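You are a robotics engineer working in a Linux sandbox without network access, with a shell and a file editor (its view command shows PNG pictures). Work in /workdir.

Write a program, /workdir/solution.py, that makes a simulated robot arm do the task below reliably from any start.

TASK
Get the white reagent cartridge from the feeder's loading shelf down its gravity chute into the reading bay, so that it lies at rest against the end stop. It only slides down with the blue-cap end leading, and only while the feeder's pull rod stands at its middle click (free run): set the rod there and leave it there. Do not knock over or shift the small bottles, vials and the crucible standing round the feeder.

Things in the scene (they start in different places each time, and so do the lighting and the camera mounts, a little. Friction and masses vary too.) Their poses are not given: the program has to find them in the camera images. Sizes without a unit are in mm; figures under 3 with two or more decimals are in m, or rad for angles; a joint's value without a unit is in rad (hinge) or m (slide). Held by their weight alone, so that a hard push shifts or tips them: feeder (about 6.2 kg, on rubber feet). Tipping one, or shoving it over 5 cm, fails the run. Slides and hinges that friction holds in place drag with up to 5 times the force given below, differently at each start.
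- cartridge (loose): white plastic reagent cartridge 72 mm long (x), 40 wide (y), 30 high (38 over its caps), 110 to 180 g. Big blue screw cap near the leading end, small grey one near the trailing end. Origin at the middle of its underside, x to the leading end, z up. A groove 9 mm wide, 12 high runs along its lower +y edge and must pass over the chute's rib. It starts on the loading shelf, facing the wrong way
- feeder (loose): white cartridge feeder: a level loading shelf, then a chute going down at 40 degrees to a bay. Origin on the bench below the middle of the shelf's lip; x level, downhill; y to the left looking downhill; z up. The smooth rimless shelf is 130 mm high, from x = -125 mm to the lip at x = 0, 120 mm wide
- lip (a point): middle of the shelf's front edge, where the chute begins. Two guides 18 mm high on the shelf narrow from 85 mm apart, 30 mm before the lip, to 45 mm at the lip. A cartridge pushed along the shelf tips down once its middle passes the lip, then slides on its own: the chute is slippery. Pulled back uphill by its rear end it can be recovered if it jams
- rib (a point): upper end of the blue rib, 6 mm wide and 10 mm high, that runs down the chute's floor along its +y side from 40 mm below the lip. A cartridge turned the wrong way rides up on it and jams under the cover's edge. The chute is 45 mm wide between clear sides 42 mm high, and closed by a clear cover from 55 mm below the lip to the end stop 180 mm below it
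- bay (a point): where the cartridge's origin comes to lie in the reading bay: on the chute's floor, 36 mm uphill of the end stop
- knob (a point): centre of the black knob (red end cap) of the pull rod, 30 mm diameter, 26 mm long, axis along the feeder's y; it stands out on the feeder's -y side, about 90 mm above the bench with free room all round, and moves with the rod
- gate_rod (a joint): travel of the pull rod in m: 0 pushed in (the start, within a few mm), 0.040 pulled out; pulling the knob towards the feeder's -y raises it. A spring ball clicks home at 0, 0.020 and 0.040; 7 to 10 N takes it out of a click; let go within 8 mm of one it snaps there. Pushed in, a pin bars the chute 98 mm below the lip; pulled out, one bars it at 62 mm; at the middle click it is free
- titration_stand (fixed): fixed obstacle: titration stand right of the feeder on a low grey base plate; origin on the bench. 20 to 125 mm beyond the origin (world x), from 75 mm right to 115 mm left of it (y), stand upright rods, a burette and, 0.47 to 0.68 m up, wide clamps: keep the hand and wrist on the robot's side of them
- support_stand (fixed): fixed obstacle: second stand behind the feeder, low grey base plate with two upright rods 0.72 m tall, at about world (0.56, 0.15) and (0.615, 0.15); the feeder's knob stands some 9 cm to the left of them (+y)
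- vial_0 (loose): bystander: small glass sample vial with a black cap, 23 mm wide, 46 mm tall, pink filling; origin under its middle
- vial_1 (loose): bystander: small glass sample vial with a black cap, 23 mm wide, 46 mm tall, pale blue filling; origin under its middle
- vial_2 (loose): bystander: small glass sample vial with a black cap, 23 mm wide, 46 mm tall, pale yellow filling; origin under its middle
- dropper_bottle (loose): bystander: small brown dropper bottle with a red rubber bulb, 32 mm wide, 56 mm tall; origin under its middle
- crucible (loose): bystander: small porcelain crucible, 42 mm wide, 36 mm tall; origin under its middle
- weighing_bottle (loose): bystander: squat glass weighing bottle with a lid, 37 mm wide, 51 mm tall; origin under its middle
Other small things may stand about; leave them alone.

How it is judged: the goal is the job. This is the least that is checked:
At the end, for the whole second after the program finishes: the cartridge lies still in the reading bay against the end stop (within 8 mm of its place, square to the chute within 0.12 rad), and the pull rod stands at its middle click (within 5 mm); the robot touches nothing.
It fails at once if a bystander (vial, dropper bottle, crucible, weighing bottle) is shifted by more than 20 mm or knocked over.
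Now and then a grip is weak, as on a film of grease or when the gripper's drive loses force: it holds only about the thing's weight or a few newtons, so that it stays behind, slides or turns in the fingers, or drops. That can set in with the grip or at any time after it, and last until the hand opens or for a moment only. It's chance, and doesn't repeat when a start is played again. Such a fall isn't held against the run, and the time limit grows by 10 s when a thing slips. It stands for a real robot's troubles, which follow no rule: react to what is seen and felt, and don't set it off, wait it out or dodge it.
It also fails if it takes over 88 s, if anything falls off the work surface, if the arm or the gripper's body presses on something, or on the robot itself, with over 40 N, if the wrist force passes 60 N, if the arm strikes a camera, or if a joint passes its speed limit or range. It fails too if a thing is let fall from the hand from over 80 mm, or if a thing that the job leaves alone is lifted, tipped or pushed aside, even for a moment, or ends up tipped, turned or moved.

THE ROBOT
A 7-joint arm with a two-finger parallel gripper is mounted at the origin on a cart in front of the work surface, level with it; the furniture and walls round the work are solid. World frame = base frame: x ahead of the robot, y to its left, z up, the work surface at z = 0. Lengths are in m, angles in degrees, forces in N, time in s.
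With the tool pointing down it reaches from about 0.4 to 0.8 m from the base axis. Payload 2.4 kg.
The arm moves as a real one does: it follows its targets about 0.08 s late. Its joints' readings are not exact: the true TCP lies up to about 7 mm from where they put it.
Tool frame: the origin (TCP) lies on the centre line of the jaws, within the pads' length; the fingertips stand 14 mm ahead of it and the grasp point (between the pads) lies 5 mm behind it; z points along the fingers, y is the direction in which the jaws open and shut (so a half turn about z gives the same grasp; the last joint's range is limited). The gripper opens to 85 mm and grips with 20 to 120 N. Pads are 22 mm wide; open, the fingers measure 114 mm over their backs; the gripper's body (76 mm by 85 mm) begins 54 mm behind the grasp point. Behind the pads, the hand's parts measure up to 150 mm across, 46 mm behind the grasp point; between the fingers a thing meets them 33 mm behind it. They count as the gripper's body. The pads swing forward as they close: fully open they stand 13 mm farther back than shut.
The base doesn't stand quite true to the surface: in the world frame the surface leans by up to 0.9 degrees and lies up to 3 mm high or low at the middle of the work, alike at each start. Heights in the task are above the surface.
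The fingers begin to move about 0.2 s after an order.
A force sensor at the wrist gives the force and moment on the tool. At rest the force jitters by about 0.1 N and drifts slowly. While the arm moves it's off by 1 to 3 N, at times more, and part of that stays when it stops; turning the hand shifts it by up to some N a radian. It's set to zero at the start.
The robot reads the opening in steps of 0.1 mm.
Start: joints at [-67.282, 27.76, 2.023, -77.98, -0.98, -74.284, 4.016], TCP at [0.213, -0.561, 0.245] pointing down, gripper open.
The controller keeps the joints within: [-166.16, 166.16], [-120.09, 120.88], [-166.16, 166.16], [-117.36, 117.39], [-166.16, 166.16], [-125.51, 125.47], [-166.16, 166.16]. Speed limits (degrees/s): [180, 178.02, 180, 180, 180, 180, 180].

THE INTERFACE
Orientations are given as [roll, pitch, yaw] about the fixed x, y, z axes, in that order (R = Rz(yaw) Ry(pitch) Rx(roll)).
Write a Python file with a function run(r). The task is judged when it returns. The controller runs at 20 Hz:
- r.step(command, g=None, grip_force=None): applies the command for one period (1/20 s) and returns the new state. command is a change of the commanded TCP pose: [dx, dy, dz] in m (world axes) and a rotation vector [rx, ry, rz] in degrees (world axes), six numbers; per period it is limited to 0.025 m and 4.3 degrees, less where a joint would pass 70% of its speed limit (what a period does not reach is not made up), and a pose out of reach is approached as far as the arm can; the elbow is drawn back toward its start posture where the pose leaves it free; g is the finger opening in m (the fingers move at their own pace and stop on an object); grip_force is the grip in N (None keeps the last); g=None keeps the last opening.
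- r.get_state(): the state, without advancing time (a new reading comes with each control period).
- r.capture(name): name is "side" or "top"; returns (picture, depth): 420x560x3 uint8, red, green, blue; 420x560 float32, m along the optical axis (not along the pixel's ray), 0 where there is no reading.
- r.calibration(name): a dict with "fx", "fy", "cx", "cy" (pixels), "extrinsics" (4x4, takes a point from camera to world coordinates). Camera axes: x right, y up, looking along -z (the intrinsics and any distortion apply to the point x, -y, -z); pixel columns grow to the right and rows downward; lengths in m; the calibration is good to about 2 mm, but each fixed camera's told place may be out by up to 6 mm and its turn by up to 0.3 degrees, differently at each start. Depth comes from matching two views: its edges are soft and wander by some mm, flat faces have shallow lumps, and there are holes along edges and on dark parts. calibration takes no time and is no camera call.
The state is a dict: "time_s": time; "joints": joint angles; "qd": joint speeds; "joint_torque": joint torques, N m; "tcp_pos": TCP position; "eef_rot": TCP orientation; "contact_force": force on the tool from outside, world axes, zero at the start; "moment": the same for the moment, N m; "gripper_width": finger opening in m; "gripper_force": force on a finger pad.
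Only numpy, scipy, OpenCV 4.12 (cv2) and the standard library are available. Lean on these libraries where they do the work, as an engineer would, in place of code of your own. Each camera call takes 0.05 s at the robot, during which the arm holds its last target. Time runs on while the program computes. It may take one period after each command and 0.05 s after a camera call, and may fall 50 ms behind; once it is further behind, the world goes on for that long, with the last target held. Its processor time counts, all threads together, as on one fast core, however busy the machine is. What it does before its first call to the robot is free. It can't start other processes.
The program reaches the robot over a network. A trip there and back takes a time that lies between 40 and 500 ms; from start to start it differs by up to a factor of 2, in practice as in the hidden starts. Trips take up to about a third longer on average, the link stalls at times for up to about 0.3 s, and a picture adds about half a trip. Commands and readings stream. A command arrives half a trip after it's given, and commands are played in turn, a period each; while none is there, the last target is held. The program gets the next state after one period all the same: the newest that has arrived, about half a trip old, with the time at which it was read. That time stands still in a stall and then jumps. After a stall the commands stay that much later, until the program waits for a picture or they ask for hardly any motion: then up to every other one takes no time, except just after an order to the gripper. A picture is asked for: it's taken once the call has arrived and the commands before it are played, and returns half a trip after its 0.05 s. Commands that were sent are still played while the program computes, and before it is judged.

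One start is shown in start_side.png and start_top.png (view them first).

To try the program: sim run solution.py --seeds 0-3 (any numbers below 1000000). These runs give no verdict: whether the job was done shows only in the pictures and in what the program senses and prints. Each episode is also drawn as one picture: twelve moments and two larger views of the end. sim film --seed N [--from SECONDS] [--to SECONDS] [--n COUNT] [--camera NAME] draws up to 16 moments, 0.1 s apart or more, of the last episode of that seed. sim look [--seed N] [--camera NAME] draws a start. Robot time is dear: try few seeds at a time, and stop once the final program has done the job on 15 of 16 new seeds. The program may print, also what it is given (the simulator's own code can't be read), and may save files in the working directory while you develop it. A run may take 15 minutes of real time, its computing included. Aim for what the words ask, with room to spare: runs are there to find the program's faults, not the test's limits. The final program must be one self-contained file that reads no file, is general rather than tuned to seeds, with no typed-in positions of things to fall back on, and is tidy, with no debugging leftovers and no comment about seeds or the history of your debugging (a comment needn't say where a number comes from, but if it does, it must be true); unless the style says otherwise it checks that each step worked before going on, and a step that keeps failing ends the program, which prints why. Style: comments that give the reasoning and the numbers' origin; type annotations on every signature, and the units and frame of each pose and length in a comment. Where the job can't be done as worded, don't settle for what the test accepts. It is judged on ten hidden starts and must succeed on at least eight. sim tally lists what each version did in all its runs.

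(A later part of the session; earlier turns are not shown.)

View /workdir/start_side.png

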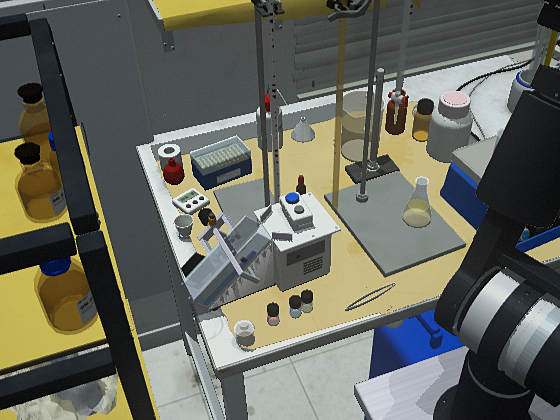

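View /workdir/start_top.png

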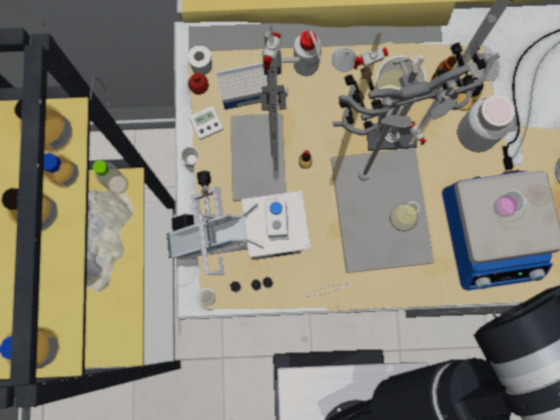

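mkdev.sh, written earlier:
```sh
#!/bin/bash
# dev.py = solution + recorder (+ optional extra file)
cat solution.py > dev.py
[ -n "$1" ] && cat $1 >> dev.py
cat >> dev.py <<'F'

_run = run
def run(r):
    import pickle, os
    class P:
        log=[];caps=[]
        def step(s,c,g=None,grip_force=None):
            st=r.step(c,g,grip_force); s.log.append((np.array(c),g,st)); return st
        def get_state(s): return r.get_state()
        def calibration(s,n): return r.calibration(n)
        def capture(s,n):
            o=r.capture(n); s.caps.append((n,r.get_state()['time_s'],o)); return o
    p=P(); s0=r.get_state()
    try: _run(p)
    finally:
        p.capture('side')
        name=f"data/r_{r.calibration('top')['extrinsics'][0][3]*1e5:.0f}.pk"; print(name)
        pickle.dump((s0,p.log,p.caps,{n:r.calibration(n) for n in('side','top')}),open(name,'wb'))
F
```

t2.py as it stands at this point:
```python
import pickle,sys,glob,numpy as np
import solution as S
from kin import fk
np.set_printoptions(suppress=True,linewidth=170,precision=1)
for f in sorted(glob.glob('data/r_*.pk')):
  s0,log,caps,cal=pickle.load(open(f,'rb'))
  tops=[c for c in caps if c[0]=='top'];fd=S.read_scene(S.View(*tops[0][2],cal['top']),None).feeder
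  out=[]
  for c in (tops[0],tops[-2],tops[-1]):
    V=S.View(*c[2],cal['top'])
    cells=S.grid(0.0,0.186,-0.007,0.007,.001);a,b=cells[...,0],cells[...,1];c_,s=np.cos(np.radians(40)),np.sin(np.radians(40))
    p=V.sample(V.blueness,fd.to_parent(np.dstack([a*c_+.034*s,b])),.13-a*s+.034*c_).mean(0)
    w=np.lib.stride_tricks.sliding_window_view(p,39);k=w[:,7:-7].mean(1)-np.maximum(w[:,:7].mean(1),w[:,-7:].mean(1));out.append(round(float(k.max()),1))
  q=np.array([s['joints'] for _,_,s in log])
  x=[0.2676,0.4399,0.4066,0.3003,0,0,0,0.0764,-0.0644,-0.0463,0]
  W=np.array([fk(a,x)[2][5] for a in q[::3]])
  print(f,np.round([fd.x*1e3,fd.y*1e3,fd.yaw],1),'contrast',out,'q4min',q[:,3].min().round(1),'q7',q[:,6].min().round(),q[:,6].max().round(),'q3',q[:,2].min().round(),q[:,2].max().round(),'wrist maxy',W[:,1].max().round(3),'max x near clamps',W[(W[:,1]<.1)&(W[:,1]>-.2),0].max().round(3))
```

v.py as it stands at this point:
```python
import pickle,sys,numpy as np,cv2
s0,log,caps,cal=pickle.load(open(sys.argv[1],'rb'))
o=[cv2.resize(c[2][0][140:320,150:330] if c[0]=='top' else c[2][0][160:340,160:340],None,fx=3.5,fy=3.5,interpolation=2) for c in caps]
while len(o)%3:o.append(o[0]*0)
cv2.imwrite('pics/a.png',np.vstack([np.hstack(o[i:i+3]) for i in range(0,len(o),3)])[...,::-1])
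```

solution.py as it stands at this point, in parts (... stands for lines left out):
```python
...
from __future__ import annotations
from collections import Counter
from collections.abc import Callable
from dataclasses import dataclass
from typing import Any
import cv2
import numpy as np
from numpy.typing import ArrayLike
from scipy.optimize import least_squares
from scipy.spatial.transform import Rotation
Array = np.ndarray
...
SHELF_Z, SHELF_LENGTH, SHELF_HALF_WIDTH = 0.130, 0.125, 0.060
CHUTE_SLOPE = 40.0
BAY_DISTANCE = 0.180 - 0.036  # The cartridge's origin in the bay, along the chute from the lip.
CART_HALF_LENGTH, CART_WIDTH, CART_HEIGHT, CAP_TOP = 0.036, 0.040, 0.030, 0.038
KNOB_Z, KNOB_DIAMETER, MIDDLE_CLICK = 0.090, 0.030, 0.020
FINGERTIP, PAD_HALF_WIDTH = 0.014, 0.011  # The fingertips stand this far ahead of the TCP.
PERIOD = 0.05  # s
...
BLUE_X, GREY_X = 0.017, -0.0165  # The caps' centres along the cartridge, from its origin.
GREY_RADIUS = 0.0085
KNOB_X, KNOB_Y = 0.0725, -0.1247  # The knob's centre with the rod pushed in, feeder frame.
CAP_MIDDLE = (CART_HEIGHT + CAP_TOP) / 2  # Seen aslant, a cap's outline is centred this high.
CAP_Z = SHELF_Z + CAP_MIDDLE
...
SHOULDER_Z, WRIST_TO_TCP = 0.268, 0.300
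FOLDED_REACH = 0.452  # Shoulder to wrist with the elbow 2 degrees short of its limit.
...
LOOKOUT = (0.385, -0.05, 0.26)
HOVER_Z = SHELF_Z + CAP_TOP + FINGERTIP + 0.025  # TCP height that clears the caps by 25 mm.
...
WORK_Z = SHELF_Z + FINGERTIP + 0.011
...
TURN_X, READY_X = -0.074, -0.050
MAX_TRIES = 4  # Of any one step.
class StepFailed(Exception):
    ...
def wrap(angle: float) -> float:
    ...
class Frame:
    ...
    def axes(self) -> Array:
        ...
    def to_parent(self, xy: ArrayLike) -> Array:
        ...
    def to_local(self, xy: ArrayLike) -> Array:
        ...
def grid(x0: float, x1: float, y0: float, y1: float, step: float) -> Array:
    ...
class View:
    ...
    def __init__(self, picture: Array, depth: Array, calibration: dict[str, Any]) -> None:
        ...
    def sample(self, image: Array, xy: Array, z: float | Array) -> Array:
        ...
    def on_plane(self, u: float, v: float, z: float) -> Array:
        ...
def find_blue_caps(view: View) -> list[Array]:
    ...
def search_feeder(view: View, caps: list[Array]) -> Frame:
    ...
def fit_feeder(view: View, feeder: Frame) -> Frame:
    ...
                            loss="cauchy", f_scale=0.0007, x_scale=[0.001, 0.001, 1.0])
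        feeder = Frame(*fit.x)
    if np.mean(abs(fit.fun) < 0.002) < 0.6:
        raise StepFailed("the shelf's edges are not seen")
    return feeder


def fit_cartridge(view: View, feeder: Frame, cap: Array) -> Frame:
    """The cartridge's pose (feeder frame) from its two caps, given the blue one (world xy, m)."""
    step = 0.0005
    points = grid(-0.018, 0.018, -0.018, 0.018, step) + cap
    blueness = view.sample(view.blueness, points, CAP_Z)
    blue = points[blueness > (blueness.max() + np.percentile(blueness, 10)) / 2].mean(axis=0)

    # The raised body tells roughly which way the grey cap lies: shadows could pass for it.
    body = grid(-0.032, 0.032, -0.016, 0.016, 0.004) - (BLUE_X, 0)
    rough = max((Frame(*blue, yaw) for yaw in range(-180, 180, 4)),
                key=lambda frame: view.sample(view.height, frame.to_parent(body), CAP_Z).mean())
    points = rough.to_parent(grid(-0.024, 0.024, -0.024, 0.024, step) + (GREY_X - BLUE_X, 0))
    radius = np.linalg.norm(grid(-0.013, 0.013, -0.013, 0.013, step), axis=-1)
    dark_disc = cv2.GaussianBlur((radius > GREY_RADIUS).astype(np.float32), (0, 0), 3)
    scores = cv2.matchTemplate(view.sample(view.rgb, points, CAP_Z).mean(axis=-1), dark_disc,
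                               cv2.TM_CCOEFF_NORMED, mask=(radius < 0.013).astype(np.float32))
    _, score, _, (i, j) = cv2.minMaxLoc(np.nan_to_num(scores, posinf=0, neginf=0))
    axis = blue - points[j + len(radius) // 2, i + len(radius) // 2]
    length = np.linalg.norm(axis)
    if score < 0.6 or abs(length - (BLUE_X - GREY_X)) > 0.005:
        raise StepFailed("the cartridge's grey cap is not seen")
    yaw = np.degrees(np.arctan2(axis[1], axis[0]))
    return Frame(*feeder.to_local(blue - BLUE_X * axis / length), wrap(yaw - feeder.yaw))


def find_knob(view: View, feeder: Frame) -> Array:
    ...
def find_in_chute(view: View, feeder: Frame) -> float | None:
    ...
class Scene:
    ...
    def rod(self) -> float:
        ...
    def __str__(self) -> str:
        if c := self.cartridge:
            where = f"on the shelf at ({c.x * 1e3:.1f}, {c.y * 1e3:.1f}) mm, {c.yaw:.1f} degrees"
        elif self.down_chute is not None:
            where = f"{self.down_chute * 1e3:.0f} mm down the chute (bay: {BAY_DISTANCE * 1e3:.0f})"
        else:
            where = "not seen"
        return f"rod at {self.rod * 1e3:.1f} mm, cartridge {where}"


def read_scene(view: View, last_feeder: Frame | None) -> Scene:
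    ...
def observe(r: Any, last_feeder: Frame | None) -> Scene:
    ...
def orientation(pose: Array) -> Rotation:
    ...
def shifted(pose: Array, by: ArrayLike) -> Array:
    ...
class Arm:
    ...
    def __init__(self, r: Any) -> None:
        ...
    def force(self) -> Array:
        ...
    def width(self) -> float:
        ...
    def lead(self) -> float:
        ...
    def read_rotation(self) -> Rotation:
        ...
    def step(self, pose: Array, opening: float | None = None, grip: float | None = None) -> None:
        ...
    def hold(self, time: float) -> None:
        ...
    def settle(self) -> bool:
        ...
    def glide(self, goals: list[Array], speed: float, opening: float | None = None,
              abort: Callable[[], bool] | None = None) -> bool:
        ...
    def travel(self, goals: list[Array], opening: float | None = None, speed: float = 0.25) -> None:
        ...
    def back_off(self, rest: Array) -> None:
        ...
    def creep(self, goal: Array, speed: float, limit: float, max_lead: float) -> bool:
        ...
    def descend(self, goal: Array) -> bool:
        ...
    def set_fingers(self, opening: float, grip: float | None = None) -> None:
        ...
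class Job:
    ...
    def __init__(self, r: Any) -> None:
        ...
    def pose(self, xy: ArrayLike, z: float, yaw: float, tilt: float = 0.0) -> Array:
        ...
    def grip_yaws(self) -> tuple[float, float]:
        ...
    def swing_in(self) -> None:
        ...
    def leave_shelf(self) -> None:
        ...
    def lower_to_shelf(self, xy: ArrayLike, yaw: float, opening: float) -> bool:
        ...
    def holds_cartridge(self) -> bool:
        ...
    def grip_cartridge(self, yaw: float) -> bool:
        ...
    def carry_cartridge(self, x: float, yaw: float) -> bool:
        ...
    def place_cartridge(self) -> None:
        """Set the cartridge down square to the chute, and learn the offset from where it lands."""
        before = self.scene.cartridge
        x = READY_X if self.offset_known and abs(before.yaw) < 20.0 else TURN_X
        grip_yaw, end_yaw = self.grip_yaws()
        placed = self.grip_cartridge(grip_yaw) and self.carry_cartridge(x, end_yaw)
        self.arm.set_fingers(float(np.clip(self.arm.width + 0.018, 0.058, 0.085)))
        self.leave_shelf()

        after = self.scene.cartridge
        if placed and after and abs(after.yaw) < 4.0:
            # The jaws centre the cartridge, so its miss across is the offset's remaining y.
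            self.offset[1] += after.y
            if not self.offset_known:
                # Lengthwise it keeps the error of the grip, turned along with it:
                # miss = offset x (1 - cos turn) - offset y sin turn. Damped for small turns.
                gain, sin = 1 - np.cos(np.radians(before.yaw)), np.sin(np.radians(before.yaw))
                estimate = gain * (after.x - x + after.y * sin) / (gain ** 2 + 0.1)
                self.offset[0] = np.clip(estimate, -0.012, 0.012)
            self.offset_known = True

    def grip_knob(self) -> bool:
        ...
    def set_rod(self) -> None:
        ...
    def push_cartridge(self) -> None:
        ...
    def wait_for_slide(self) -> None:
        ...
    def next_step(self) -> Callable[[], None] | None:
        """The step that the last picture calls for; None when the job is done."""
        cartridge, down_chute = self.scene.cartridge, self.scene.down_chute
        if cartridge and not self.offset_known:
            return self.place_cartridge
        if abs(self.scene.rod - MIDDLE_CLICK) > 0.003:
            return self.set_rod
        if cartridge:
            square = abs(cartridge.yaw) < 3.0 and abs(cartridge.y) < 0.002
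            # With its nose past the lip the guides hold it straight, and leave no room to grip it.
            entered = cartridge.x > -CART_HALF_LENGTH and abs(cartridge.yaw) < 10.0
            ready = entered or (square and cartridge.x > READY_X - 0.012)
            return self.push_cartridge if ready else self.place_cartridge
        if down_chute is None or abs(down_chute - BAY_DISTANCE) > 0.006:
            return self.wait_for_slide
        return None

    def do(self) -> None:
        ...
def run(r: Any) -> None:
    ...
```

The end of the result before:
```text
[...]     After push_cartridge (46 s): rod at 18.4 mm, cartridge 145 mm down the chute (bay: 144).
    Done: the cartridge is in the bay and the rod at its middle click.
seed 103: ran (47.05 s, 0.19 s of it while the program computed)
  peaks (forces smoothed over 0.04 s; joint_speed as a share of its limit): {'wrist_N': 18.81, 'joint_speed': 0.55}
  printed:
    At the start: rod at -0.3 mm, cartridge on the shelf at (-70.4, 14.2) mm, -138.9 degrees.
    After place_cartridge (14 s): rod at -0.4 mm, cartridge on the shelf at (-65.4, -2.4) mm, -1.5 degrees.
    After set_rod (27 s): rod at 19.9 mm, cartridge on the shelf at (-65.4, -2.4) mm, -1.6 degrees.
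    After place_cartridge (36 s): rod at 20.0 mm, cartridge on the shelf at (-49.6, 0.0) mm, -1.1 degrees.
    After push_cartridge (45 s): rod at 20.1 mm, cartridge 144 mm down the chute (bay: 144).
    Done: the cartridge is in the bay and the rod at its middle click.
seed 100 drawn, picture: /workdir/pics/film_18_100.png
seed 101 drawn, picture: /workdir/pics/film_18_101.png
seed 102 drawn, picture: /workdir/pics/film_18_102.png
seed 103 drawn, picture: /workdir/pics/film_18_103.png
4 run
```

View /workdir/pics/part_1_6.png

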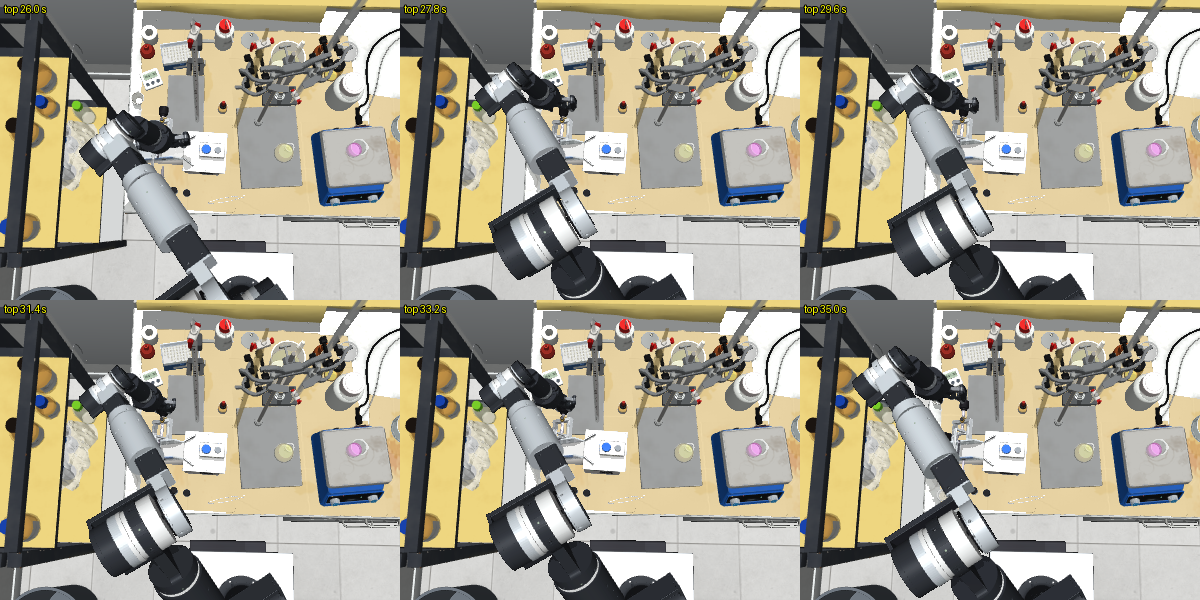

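```bash
cd /workdir; ./mkdev.sh; sim run dev.py --seeds 100 | tail -7; cat > t3.py <<'E'
import pickle,sys,glob,os,numpy as np,cv2
import solution as S
rows=[]
for f in sorted(glob.glob('data/r_*.pk'),key=os.path.getmtime)[::-1][:2]+['data/r_23223.pk']:
  s0,log,caps,cal=pickle.load(open(f,'rb'));fd=None;o=[]
  for n,t,im in caps:
    if n!='top':continue
    V=S.View(*im,cal['top']);sc=S.read_scene(V,fd);fd=sc.feeder;c=sc.cartridge
    if c and abs(c.yaw)<10:
      a=V.sample(V.rgb,fd.to_parent(S.grid(-.055,.055,-.035,.035,.0002)+(c.x,c.y)),.16).astype('u1')[::-1].copy()
      for y in(75,175,275):cv2.line(a,(0,y),(550,y),(255,0,0))
      cv2.putText(a,f'{c.yaw:.1f}',(5,25),0,.8,(255,0,0),2);o.append(a)
  rows.append(np.hstack(o[:3]))
cv2.imwrite('pics/a.png',np.vstack(rows)[...,::-1])
E
python3 t3.py
```

View /workdir/pics/a.png

```text
    After set_rod (27 s): rod at 19.3 mm, cartridge on the shelf at (-89.6, -0.0) mm, -2.9 degrees.
    After place_cartridge (36 s): rod at 19.2 mm, cartridge on the shelf at (-50.0, -0.7) mm, 0.2 degrees.
    After push_cartridge (45 s): rod at 19.3 mm, cartridge 143 mm down the chute (bay: 144).
    Done: the cartridge is in the bay and the rod at its middle click.
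    data/r_20137.pk
seed 100 drawn, picture: /workdir/pics/film_19_100.png
1 run
```

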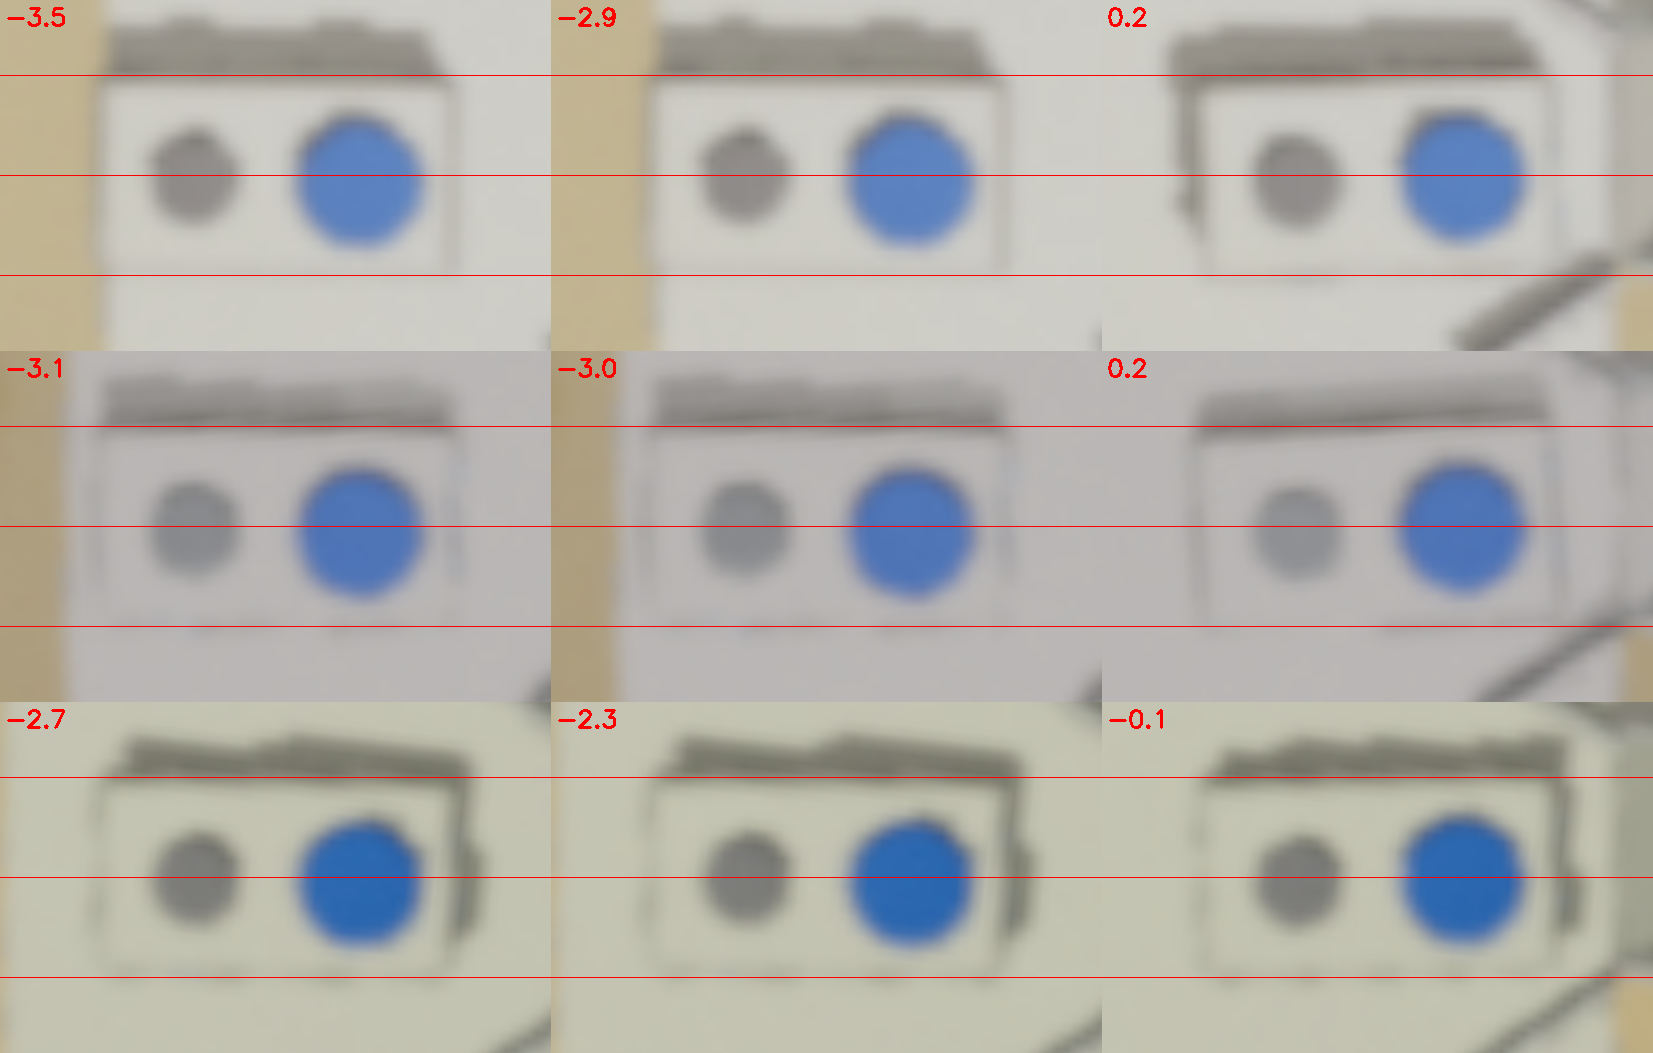

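```bash
cd /workdir; python3 - <<'E'
s=open('solution.py').read()
def rep(a,b):
    global s
    assert a in s,a
    s=s.replace(a,b)
rep('''    yaw = np.degrees(np.arctan2(axis[1], axis[0]))
    return Frame(*feeder.to_local(blue - BLUE_X * axis / length), wrap(yaw - feeder.yaw))
''','''
    # A shadow beside the grey cap can turn this axis by 3 degrees; the body's sides settle it.
    yaw = np.degrees(np.arctan2(axis[1], axis[0]))
    body = max((Frame(*blue, yaw + turn) for turn in np.arange(-6.0, 6.1, 0.4)),
               key=lambda frame: side_sharpness(view, frame))
    return Frame(*feeder.to_local(body.to_parent((-BLUE_X, 0))), wrap(body.yaw - feeder.yaw))
''')
rep('''def fit_cartridge(''','''def side_sharpness(view: View, at_cap: Frame) -> float:
    """How sharp the cartridge's long top edges look along a frame (world) set on its blue cap."""
    strip = grid(-0.031, 0.031, -0.0035, 0.0035, 0.0005) - (BLUE_X, 0)  # 7 mm across an edge.
    sharpness = 0.0
    for y in (-CART_WIDTH / 2, CART_WIDTH / 2):
        colours = view.sample(view.rgb, at_cap.to_parent(strip + (0, y)), SHELF_Z + CART_HEIGHT)
        sharpness += np.sum(np.diff(colours.mean(axis=(1, 2))) ** 2)
    return sharpness


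def fit_cartridge(''')
rep('''    body = grid(-0.032, 0.032, -0.016, 0.016, 0.004) - (BLUE_X, 0)''','''    top = grid(-0.032, 0.032, -0.016, 0.016, 0.004) - (BLUE_X, 0)''')
rep("frame.to_parent(body), CAP_Z","frame.to_parent(top), CAP_Z")
rep("""            square = abs(cartridge.yaw) < 3.0 and abs(cartridge.y) < 0.002
""","""            # Within the chute's play; the guides still cope with 6 degrees and 5 mm together.
            square = abs(cartridge.yaw) < 4.0 and abs(cartridge.y) < 0.0025
""")
rep("abs(after.yaw) < 4.0","abs(after.yaw) < 6.0")
rep("With its nose past the lip the guides hold it straight, and leave no room to grip it.","With its nose past the lip the guides hold it straight and leave no room to grip it.")
open('solution.py','w').write(s)
E
cat > t3.py <<'E'
import pickle,sys,glob,os,numpy as np,cv2
import solution as S
o=[]
for f in sorted(glob.glob('data/r_*.pk'),key=os.path.getmtime)[::-1]:
  s0,log,caps,cal=pickle.load(open(f,'rb'));fd=None;ys=[];k=0
  tops=[c for c in caps if c[0]=='top']
  for i,(n,t,im) in enumerate(tops):
    V=S.View(*im,cal['top']);sc=S.read_scene(V,fd);fd=sc.feeder;c=sc.cartridge
    if c: ys.append((round(c.y*1e3,1),round(c.yaw,1)))
    if c and i in(0,1,len(tops)-2):
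      a=V.sample(V.rgb,fd.to_parent(c.to_parent(S.grid(-.045,.045,-.03,.03,.0003))),.16).astype('u1')[::-1].copy()
      for y in(27,173):cv2.line(a,(0,y),(550,y),(255,0,0))
      cv2.putText(a,f'{c.yaw:.1f}',(5,20),0,.6,(255,0,0),2);o.append(a)
  print(f,np.array(ys).tolist())
cv2.imwrite('pics/a.png',np.vstack([np.hstack(o[i:i+6]) for i in range(0,24,6)])[...,::-1])
E
python3 t3.py
```

View /workdir/pics/a.png

```text
data/r_20137.pk [[10.2, -100.8], [-0.6, -0.7], [-0.6, -0.9], [-1.3, 2.2]]
data/r_21675.pk [[-15.3, -123.5], [1.4, -81.2], [-2.6, -0.7], [-2.6, -0.6], [-1.4, 3.4], [-1.3, 3.9]]
data/r_20897.pk [[-4.0, -148.7], [-0.9, -0.7], [-1.2, 0.4], [-5.2, -5.0]]
data/r_23441.pk [[-10.0, -107.8], [4.4, -1.1], [4.4, -1.0], [4.8, 6.1]]
data/r_21864.pk [[6.1, -148.6], [-6.4, -1.6], [-6.5, -1.5], [0.0, -1.3]]
data/r_23387.pk [[4.2, -48.2], [-2.1, -2.0], [-2.1, -2.0], [-0.4, 0.3]]
data/r_23223.pk [[-2.7, -102.7], [2.2, -0.7], [2.2, -0.7], [-1.0, 1.5]]
data/r_23248.pk [[11.6, -60.4], [-5.1, -1.7], [-5.0, -1.7], [-0.6, -0.6]]
```

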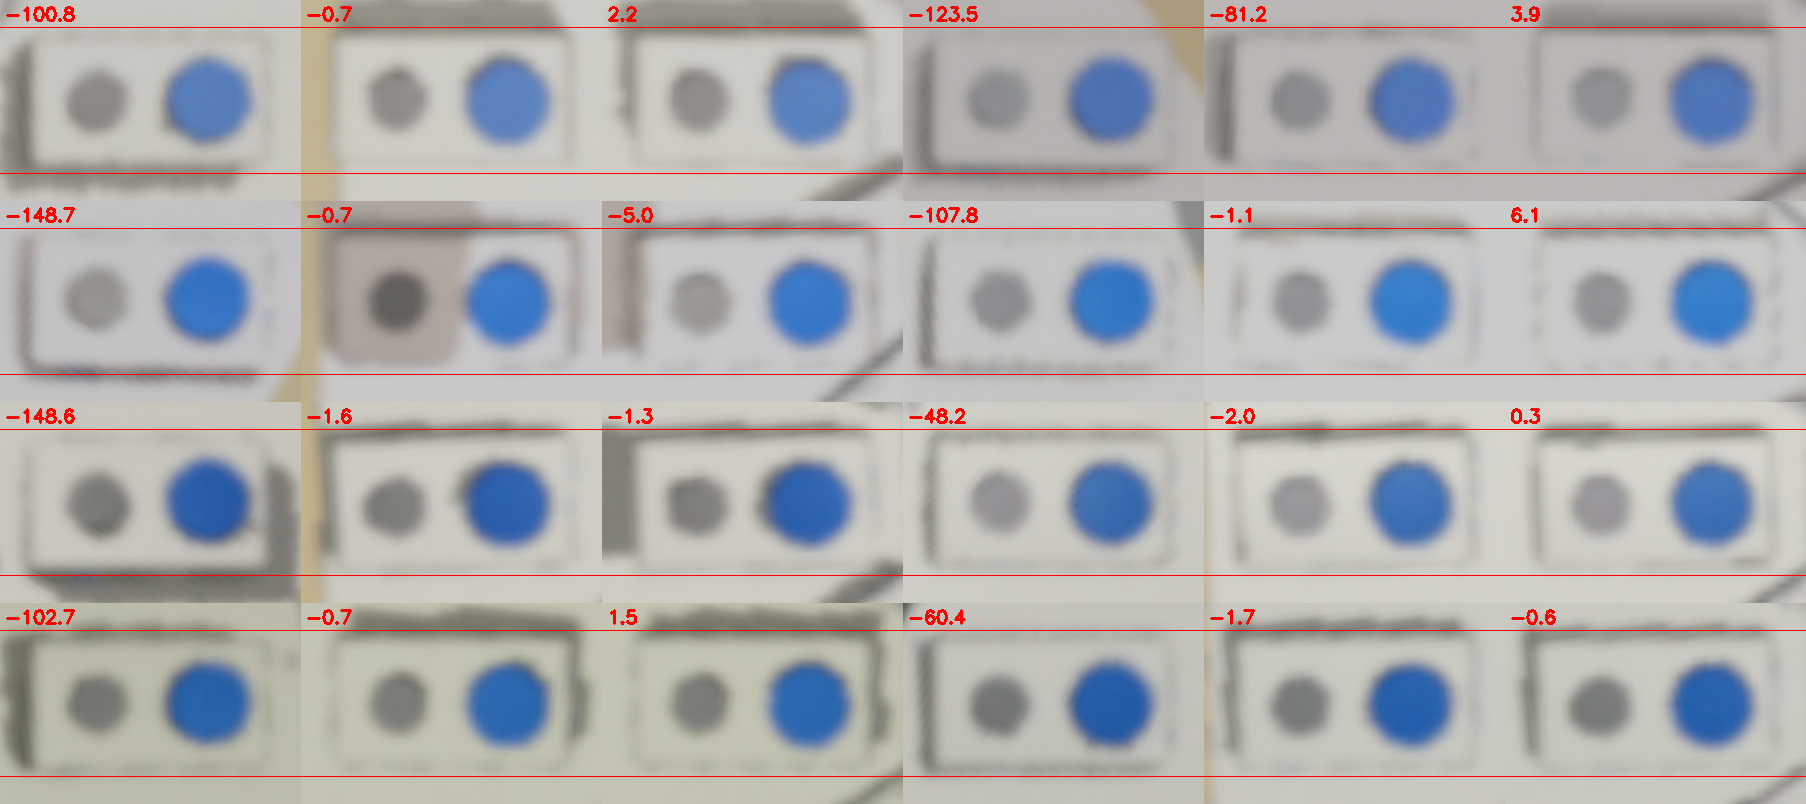

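```bash
cd /workdir; cat > t4.py <<'E'
import pickle,sys,glob,os,numpy as np,cv2
import solution as S
from solution import *
D=[]
for f in sorted(glob.glob('data/r_*.pk'),key=os.path.getmtime)[::-1]:
  s0,log,caps,cal=pickle.load(open(f,'rb'));tops=[c for c in caps if c[0]=='top']
  fd=read_scene(View(*tops[0][2],cal['top']),None).feeder
  D.append((fd,View(*tops[-4][2],cal['top']),View(*tops[-2][2],cal['top'])))
for hw,ends in((.0035,0),(.005,0),(.007,0),(.005,1),(.007,1)):
  def sh(view,fr):
    t=0
    for y in(-.02,.02):
      c=view.sample(view.rgb,fr.to_parent(grid(-.031,.031,-hw,hw,.0005)+(-BLUE_X,y)),.16);t+=np.sum(np.diff(c.mean((1,2)))**2)*62
    if ends:
      for x in(-.036,.036):
        c=view.sample(view.rgb,fr.to_parent(grid(-.004,.004,-.016,.016,.0005)+(x-BLUE_X,0)),.16);t+=np.sum(np.diff(c.mean((0,2)))**2)*32
    return t
  S.side_sharpness=sh
  print(hw,ends,[[round(float(read_scene(v,fd).cartridge.yaw),1) for v in(a,b)] for fd,a,b in D])
E
python3 t4.py
```

```text
0.0035 0 [[-0.7, 2.2], [-0.6, 3.9], [-0.7, -5.0], [-1.1, 6.1], [-1.6, -1.3], [-2.0, 0.3], [-0.7, 1.5], [-1.7, -0.6]]
0.005 0 [[-0.7, 2.2], [-0.6, 3.9], [-0.7, -5.0], [-1.1, 6.5], [-0.8, -0.1], [-1.2, 0.7], [-1.1, 1.1], [-1.7, 0.2]]
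0.007 0 [[-0.7, 2.2], [-0.6, 3.9], [0.5, -4.2], [-0.7, 6.5], [-0.4, -0.1], [-0.8, 2.3], [-2.3, 0.3], [-0.9, 0.6]]
0.005 1 [[-0.7, 2.2], [-0.6, 3.9], [-0.7, -5.0], [-1.1, 6.5], [-0.8, -0.5], [-1.2, 0.7], [-1.1, 1.1], [-1.7, 0.2]]
0.007 1 [[-0.7, 2.2], [-0.6, 3.9], [0.5, -4.2], [-1.1, 6.5], [-0.4, -0.1], [-0.8, 2.3], [-2.3, 0.7], [-0.9, 0.2]]
```

```bash
cd /workdir; sed -i 's/grid(-0.031, 0.031, -0.0035, 0.0035, 0.0005) - (BLUE_X, 0)  # 7 mm across/grid(-0.031, 0.031, -0.005, 0.005, 0.0005) - (BLUE_X, 0)  # 10 mm across/' solution.py; awk 'length>100{print FILENAME":"FNR": "length}' solution.py; sed -n '/^class Arm/,/^class Job/p' solution.py; sim run solution.py --seeds 200-207 | cut -c1-130
```

```text
class Arm:
    """Moves the arm through poses, watching the wrist force."""

    def __init__(self, r: Any) -> None:
        self.r = r
        self.state = r.get_state()
        self.pose = np.r_[self.state["tcp_pos"], self.state["eef_rot"][2], 0.0]  # As commanded.
        self.rotation = self.read_rotation()  # As commanded.

    @property
    def force(self) -> Array:
        """The wrist force (world, N). It drifts, so only changes of it are used."""
        return np.array(self.state["contact_force"])

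    @property
    def width(self) -> float:
        """The fingers' opening, m."""
        return self.state["gripper_width"]

    @property
    def lead(self) -> float:
        """How far the command is ahead of the TCP's last reading, m."""
        return float(np.linalg.norm(self.pose[:3] - self.state["tcp_pos"]))

    def read_rotation(self) -> Rotation:
        """The tool's orientation as last read, world."""
        return Rotation.from_euler("xyz", self.state["eef_rot"], degrees=True)

    def step(self, pose: Array, opening: float | None = None, grip: float | None = None) -> None:
        """Command a nearby pose, and perhaps an opening (m) and a grip (N), for one period."""
        rotation = orientation(pose)
        turn = (rotation * self.rotation.inv()).as_rotvec(degrees=True)
        self.state = self.r.step(np.r_[pose[:3] - self.pose[:3], turn], opening, grip)
        self.pose, self.rotation = np.array(pose), rotation

    def hold(self, time: float) -> None:
        """Keep the command for a time, s."""
        for _ in range(round(time / PERIOD)):
            self.step(self.pose)

    def settle(self) -> bool:
        """Wait up to 1.5 s for the arm to reach its command; say whether it did."""
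        calm = 0
        for _ in range(30):
            self.step(self.pose)
            askew = np.degrees((self.rotation * self.read_rotation().inv()).magnitude())
            calm = calm + 1 if self.lead < 0.0015 and askew < 0.5 else 0
            if calm == 2:
                return True
        return False

    def glide(self, goals: list[Array], speed: float, opening: float | None = None,
              abort: Callable[[], bool] | None = None) -> bool:
        """Pass through poses at `speed` (m/s), rounding the corners.

        `opening` (m) is ordered at the outset. Stops and returns False if `abort` says so, or if
        the force changes by 15 N, which is well over the sensor's error in motion.
        """
        changes = []
        for start, goal in zip([self.pose, *goals], goals):
            change = goal - start
            # 70 degrees/s stays under the controller's cap of 4.3 degrees a period.
            time = max(np.linalg.norm(change[:3]) / speed, np.linalg.norm(change[3:]) / 70.0)
            n = int(time / PERIOD) + 1
            changes += [change / n] * n
        window = np.hanning(13)[1:-1]  # Spreads each change of speed over half a second.
        smooth = np.column_stack([np.convolve(axis, window / window.sum())
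                                  for axis in np.transpose(changes)])
        rest = self.force
        for i, pose in enumerate(self.pose + np.cumsum(smooth, axis=0)):
            self.step(pose, opening if i == 0 else None)
            if np.linalg.norm(self.force - rest) > 15.0 or (abort and abort()):
                self.back_off(rest)
                return False
        return True

    def travel(self, goals: list[Array], opening: float | None = None, speed: float = 0.25) -> None:
        """Glide through free space (opening in m, speed in m/s), and make sure of arriving."""
        for _ in range(3):
            if not self.glide(goals, speed, opening):
                raise StepFailed("the hand met something where the way should be free")
            if self.settle():
                return
            # The controller drops what the joints' speeds don't allow: go on from the true pose.
            self.pose[:3], self.rotation = self.state["tcp_pos"], self.read_rotation()
            goals = goals[-1:]
        raise StepFailed(f"the arm cannot reach {goals[-1][:3].round(3)}")

    def back_off(self, rest: Array) -> None:
        """Unload a contact, given the wrist force before it (world, N).

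        The command returns to where the TCP was last read, and up to 2 mm further with the push.
        """
        clear = self.state["tcp_pos"] + np.clip(0.0002 * (self.force - rest), -0.002, 0.002)
        n = int(self.lead / 0.015) + 1
        for pose in np.linspace(self.pose, np.r_[clear, self.pose[3:]], n + 1)[1:]:
            self.step(pose)
        self.hold(0.5)

    def creep(self, goal: Array, speed: float, limit: float, max_lead: float) -> bool:
        """Go straight to a pose at `speed` (m/s); False if the force changes by `limit` (N) first.

        The command waits whenever it is `max_lead` (m) ahead of the readings, so that a stalled
        link cannot drive the hand blindly into something.
        """
        rest = self.force
        n = int(np.linalg.norm(goal[:3] - self.pose[:3]) / speed / PERIOD) + 1
        way = list(np.linspace(self.pose, goal, n + 1)[1:])
        for _ in range(3 * n + 30):
            self.step(way.pop(0) if way and self.lead < max_lead else self.pose)
            if np.linalg.norm(self.force - rest) > limit:
                break
            if not way and self.lead < 0.0012:
                return True
        self.back_off(rest)
        return False

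    def descend(self, goal: Array) -> bool:
        """Feel the way down to a pose; False if something is in the way.

        Downward the hand is stiff (about 8 N/mm, measured on the shelf) and a touch is answered
        some 0.25 s late, so the speed is kept to what leaves a touch at 20 to 30 N.
        """
        return self.creep(goal, speed=0.012, limit=4.0, max_lead=0.0036)

    def set_fingers(self, opening: float, grip: float | None = None) -> None:
        """Order an opening (m) and grip (N); wait until the fingers are there or hold something."""
        self.step(self.pose, opening, grip)
        widths = []
        for _ in range(30):
            self.step(self.pose)
            widths.append(self.width)
            closing = self.width > opening
            stopped = len(widths) > 9 and np.ptp(widths[-4:]) < 0.0003
            if abs(self.width - opening) < 0.002 or (closing and stopped
                                                     and self.state["gripper_force"] > 1.0):
                return


# --------------------------------------------------------------------------------------- the job


class Job:
seed 200: ran (46.01 s, 0.18 s of it while the program computed)
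  peaks (forces smoothed over 0.04 s; joint_speed as a share of its limit): {'wrist_N': 17.81, 'joint_speed': 0.6}
  printed:
    At the start: rod at -0.3 mm, cartridge on the shelf at (-68.6, 0.9) mm, -106.5 degrees.
    After place_cartridge (12 s): rod at -0.5 mm, cartridge on the shelf at (-85.5, 0.7) mm, -0.2 degrees.
    After set_rod (26 s): rod at 19.4 mm, cartridge on the shelf at (-85.5, 0.7) mm, -0.3 degrees.
    After place_cartridge (36 s): rod at 19.1 mm, cartridge on the shelf at (-49.9, 0.1) mm, -0.9 degrees.
    After push_cartridge (45 s): rod at 19.4 mm, cartridge 144 mm down the chute (bay: 144).
    Done: the cartridge is in the bay and the rod at its middle click.
seed 201: ran (47.43 s, 0.17 s of it while the program computed)
  peaks (forces smoothed over 0.04 s; joint_speed as a share of its limit): {'wrist_N': 15.44, 'joint_speed': 0.62}
  printed:
    At the start: rod at 0.2 mm, cartridge on the shelf at (-68.2, -13.9) mm, -94.4 degrees.
    After place_cartridge (14 s): rod at 0.5 mm, cartridge on the shelf at (-77.2, -1.2) mm, -1.3 degrees.
    After set_rod (28 s): rod at 20.1 mm, cartridge on the shelf at (-77.1, -1.3) mm, -1.2 degrees.
    After place_cartridge (37 s): rod at 20.1 mm, cartridge on the shelf at (-49.8, -0.1) mm, 0.1 degrees.
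    After push_cartridge (46 s): rod at 20.1 mm, cartridge 144 mm down the chute (bay: 144).
    Done: the cartridge is in the bay and the rod at its middle click.
seed 202: ran (44.02 s, 0.17 s of it while the program computed)
  peaks (forces smoothed over 0.04 s; joint_speed as a share of its limit): {'wrist_N': 17.11, 'joint_speed': 0.59}
  printed:
    At the start: rod at 0.0 mm, cartridge on the shelf at (-73.3, -2.2) mm, -45.9 degrees.
    After place_cartridge (12 s): rod at 0.0 mm, cartridge on the shelf at (-80.1, -4.6) mm, -1.8 degrees.
    After set_rod (25 s): rod at 19.6 mm, cartridge on the shelf at (-80.2, -4.6) mm, -1.8 degrees.
    After place_cartridge (34 s): rod at 19.9 mm, cartridge on the shelf at (-49.8, -0.6) mm, 0.1 degrees.
    After push_cartridge (43 s): rod at 19.6 mm, cartridge 145 mm down the chute (bay: 144).
    Done: the cartridge is in the bay and the rod at its middle click.
seed 203: ran (46.8 s, 0.17 s of it while the program computed)
  peaks (forces smoothed over 0.04 s; joint_speed as a share of its limit): {'wrist_N': 15.09, 'joint_speed': 0.62}
  printed:
    At the start: rod at -0.4 mm, cartridge on the shelf at (-71.7, -5.3) mm, -50.6 degrees.
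    After place_cartridge (14 s): rod at -0.3 mm, cartridge on the shelf at (-73.3, -0.3) mm, -0.2 degrees.
    After set_rod (28 s): rod at 20.5 mm, cartridge on the shelf at (-73.3, -0.2) mm, -0.3 degrees.
    After place_cartridge (37 s): rod at 20.7 mm, cartridge on the shelf at (-49.8, -0.5) mm, 1.3 degrees.
    After push_cartridge (45 s): rod at 20.8 mm, cartridge 145 mm down the chute (bay: 144).
    Done: the cartridge is in the bay and the rod at its middle click.
seed 204: ran (44.89 s, 0.15 s of it while the program computed)
  peaks (forces smoothed over 0.04 s; joint_speed as a share of its limit): {'wrist_N': 15.45, 'joint_speed': 0.62}
  printed:
    At the start: rod at -0.2 mm, cartridge on the shelf at (-75.6, 2.4) mm, -71.8 degrees.
    After place_cartridge (12 s): rod at -0.4 mm, cartridge on the shelf at (-86.1, -7.0) mm, -0.5 degrees.
    After set_rod (25 s): rod at 20.1 mm, cartridge on the shelf at (-86.2, -6.9) mm, -0.7 degrees.
    After place_cartridge (34 s): rod at 20.1 mm, cartridge on the shelf at (-49.6, -1.0) mm, -0.3 degrees.
    After push_cartridge (43 s): rod at 19.9 mm, cartridge 143 mm down the chute (bay: 144).
    Done: the cartridge is in the bay and the rod at its middle click.
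seed 205: ran (49.7 s, 0.25 s of it while the program computed)
  peaks (forces smoothed over 0.04 s; joint_speed as a share of its limit): {'wrist_N': 15.61, 'joint_speed': 0.61}
  printed:
    At the start: rod at 0.3 mm, cartridge on the shelf at (-71.8, -12.0) mm, -142.2 degrees.
    After place_cartridge (16 s): rod at -0.2 mm, cartridge on the shelf at (-82.3, -1.6) mm, -0.9 degrees.
    After set_rod (30 s): rod at 20.1 mm, cartridge on the shelf at (-82.4, -1.6) mm, -0.9 degrees.
    After place_cartridge (39 s): rod at 20.6 mm, cartridge on the shelf at (-50.3, -0.2) mm, -0.1 degrees.
    After push_cartridge (48 s): rod at 20.7 mm, cartridge 144 mm down the chute (bay: 144).
    Done: the cartridge is in the bay and the rod at its middle click.
seed 206: ran (46.32 s, 0.16 s of it while the program computed)
  peaks (forces smoothed over 0.04 s; joint_speed as a share of its limit): {'wrist_N': 16.31, 'joint_speed': 0.6}
  printed:
    At the start: rod at -1.6 mm, cartridge on the shelf at (-69.9, 11.1) mm, -134.6 degrees.
    After place_cartridge (14 s): rod at -1.7 mm, cartridge on the shelf at (-84.3, 0.7) mm, -1.2 degrees.
    After set_rod (27 s): rod at 18.4 mm, cartridge on the shelf at (-84.5, 0.5) mm, -0.3 degrees.
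    After place_cartridge (36 s): rod at 17.1 mm, cartridge on the shelf at (-50.6, -1.1) mm, 2.9 degrees.
    After push_cartridge (45 s): rod at 19.2 mm, cartridge 144 mm down the chute (bay: 144).
    Done: the cartridge is in the bay and the rod at its middle click.
seed 207: ran (45.47 s, 0.22 s of it while the program computed)
  peaks (forces smoothed over 0.04 s; joint_speed as a share of its limit): {'wrist_N': 18.81, 'joint_speed': 0.62}
  printed:
    At the start: rod at 0.4 mm, cartridge on the shelf at (-72.9, -8.9) mm, -110.5 degrees.
    After place_cartridge (13 s): rod at 0.2 mm, cartridge on the shelf at (-82.0, 1.9) mm, 0.5 degrees.
    After set_rod (26 s): rod at 19.6 mm, cartridge on the shelf at (-82.0, 1.9) mm, 0.4 degrees.
    After place_cartridge (35 s): rod at 19.5 mm, cartridge on the shelf at (-50.2, -0.2) mm, -0.2 degrees.
    After push_cartridge (44 s): rod at 19.4 mm, cartridge 145 mm down the chute (bay: 144).
    Done: the cartridge is in the bay and the rod at its middle click.
seed 200 drawn, picture: /workdir/pics/film_27_200.png
seed 201 drawn, picture: /workdir/pics/film_27_201.png
seed 202 drawn, picture: /workdir/pics/film_27_202.png
seed 203 drawn, picture: /workdir/pics/film_27_203.png
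seed 204 drawn, picture: /workdir/pics/film_27_204.png
seed 205 drawn, picture: /workdir/pics/film_27_205.png
seed 206 drawn, picture: /workdir/pics/film_27_206.png
seed 207 drawn, picture: /workdir/pics/film_27_207.png
8 run
```

```bash
cd /workdir; ./mkdev.sh; sim run dev.py --seeds 206 | tail -9; cat > t5.py <<'E'
import pickle,sys,glob,os,numpy as np,cv2
import solution as S
f=sorted(glob.glob('data/r_*.pk'),key=os.path.getmtime)[-1]
s0,log,caps,cal=pickle.load(open(f,'rb'));fd=None;o=[]
for n,t,im in caps:
    if n!='top':continue
    V=S.View(*im,cal['top']);sc=S.read_scene(V,fd);fd=sc.feeder;print(fd,sc)
    a=V.sample(V.rgb,fd.to_parent(S.grid(-.145,.105,-.17,.08,.0004)),.13).astype('u1')
    P=lambda p:np.round((np.array(p)+(.145,.17))/.0004).astype('i4')
    cv2.polylines(a,[P([(0,.06),(0,-.06),(-.125,-.06),(-.125,.06)])],True,(255,0,0));o.append(a[::-1])
while len(o)<6:o.append(o[0]*0)
cv2.imwrite('pics/a.png',np.vstack([np.hstack(o[:3]),np.hstack(o[3:6])])[...,::-1])
E
python3 t5.py
```

View /workdir/pics/a.png

```text
    After set_rod (27 s): rod at 17.9 mm, cartridge on the shelf at (-84.6, 0.4) mm, 0.1 degrees.
    After place_cartridge (36 s): rod at 16.7 mm, cartridge on the shelf at (-50.5, -1.4) mm, 2.8 degrees.
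    The rod would not move freely.
    After set_rod (51 s): rod at 18.6 mm, cartridge on the shelf at (-49.8, -1.8) mm, 2.3 degrees.
    After push_cartridge (59 s): rod at 18.8 mm, cartridge 144 mm down the chute (bay: 144).
    Done: the cartridge is in the bay and the rod at its middle click.
    data/r_21976.pk
seed 206 drawn, picture: /workdir/pics/film_28_206.png
1 run
Frame(x=np.float64(0.4139931312013193), y=np.float64(0.18212529995018684), yaw=np.float64(87.68747683686348)) rod at -1.6 mm, cartridge on the shelf at (-69.9, 11.1) mm, -134.6 degrees
Frame(x=np.float64(0.41409587509147455), y=np.float64(0.18180724395111555), yaw=np.float64(87.6718246269066)) rod at -1.6 mm, cartridge on the shelf at (-84.2, 0.8) mm, -1.7 degrees
Frame(x=np.float64(0.4146161635049718), y=np.float64(0.18214765810562497), yaw=np.float64(87.28346868732514)) rod at 17.9 mm, cartridge on the shelf at (-84.6, 0.4) mm, 0.1 degrees
Frame(x=np.float64(0.41518629960101544), y=np.float64(0.18263073103364333), yaw=np.float64(86.86662625178054)) rod at 16.7 mm, cartridge on the shelf at (-50.5, -1.4) mm, 2.8 degrees
Frame(x=np.float64(0.4141883313854117), y=np.float64(0.18196339993932048), yaw=np.float64(87.56789779404572)) rod at 18.6 mm, cartridge on the shelf at (-49.8, -1.8) mm, 2.3 degrees
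Frame(x=np.float64(0.4140767500620634), y=np.float64(0.18199751707337464), yaw=np.float64(87.66864316051432)) rod at 18.8 mm, cartridge 144 mm down the chute (bay: 144)
```

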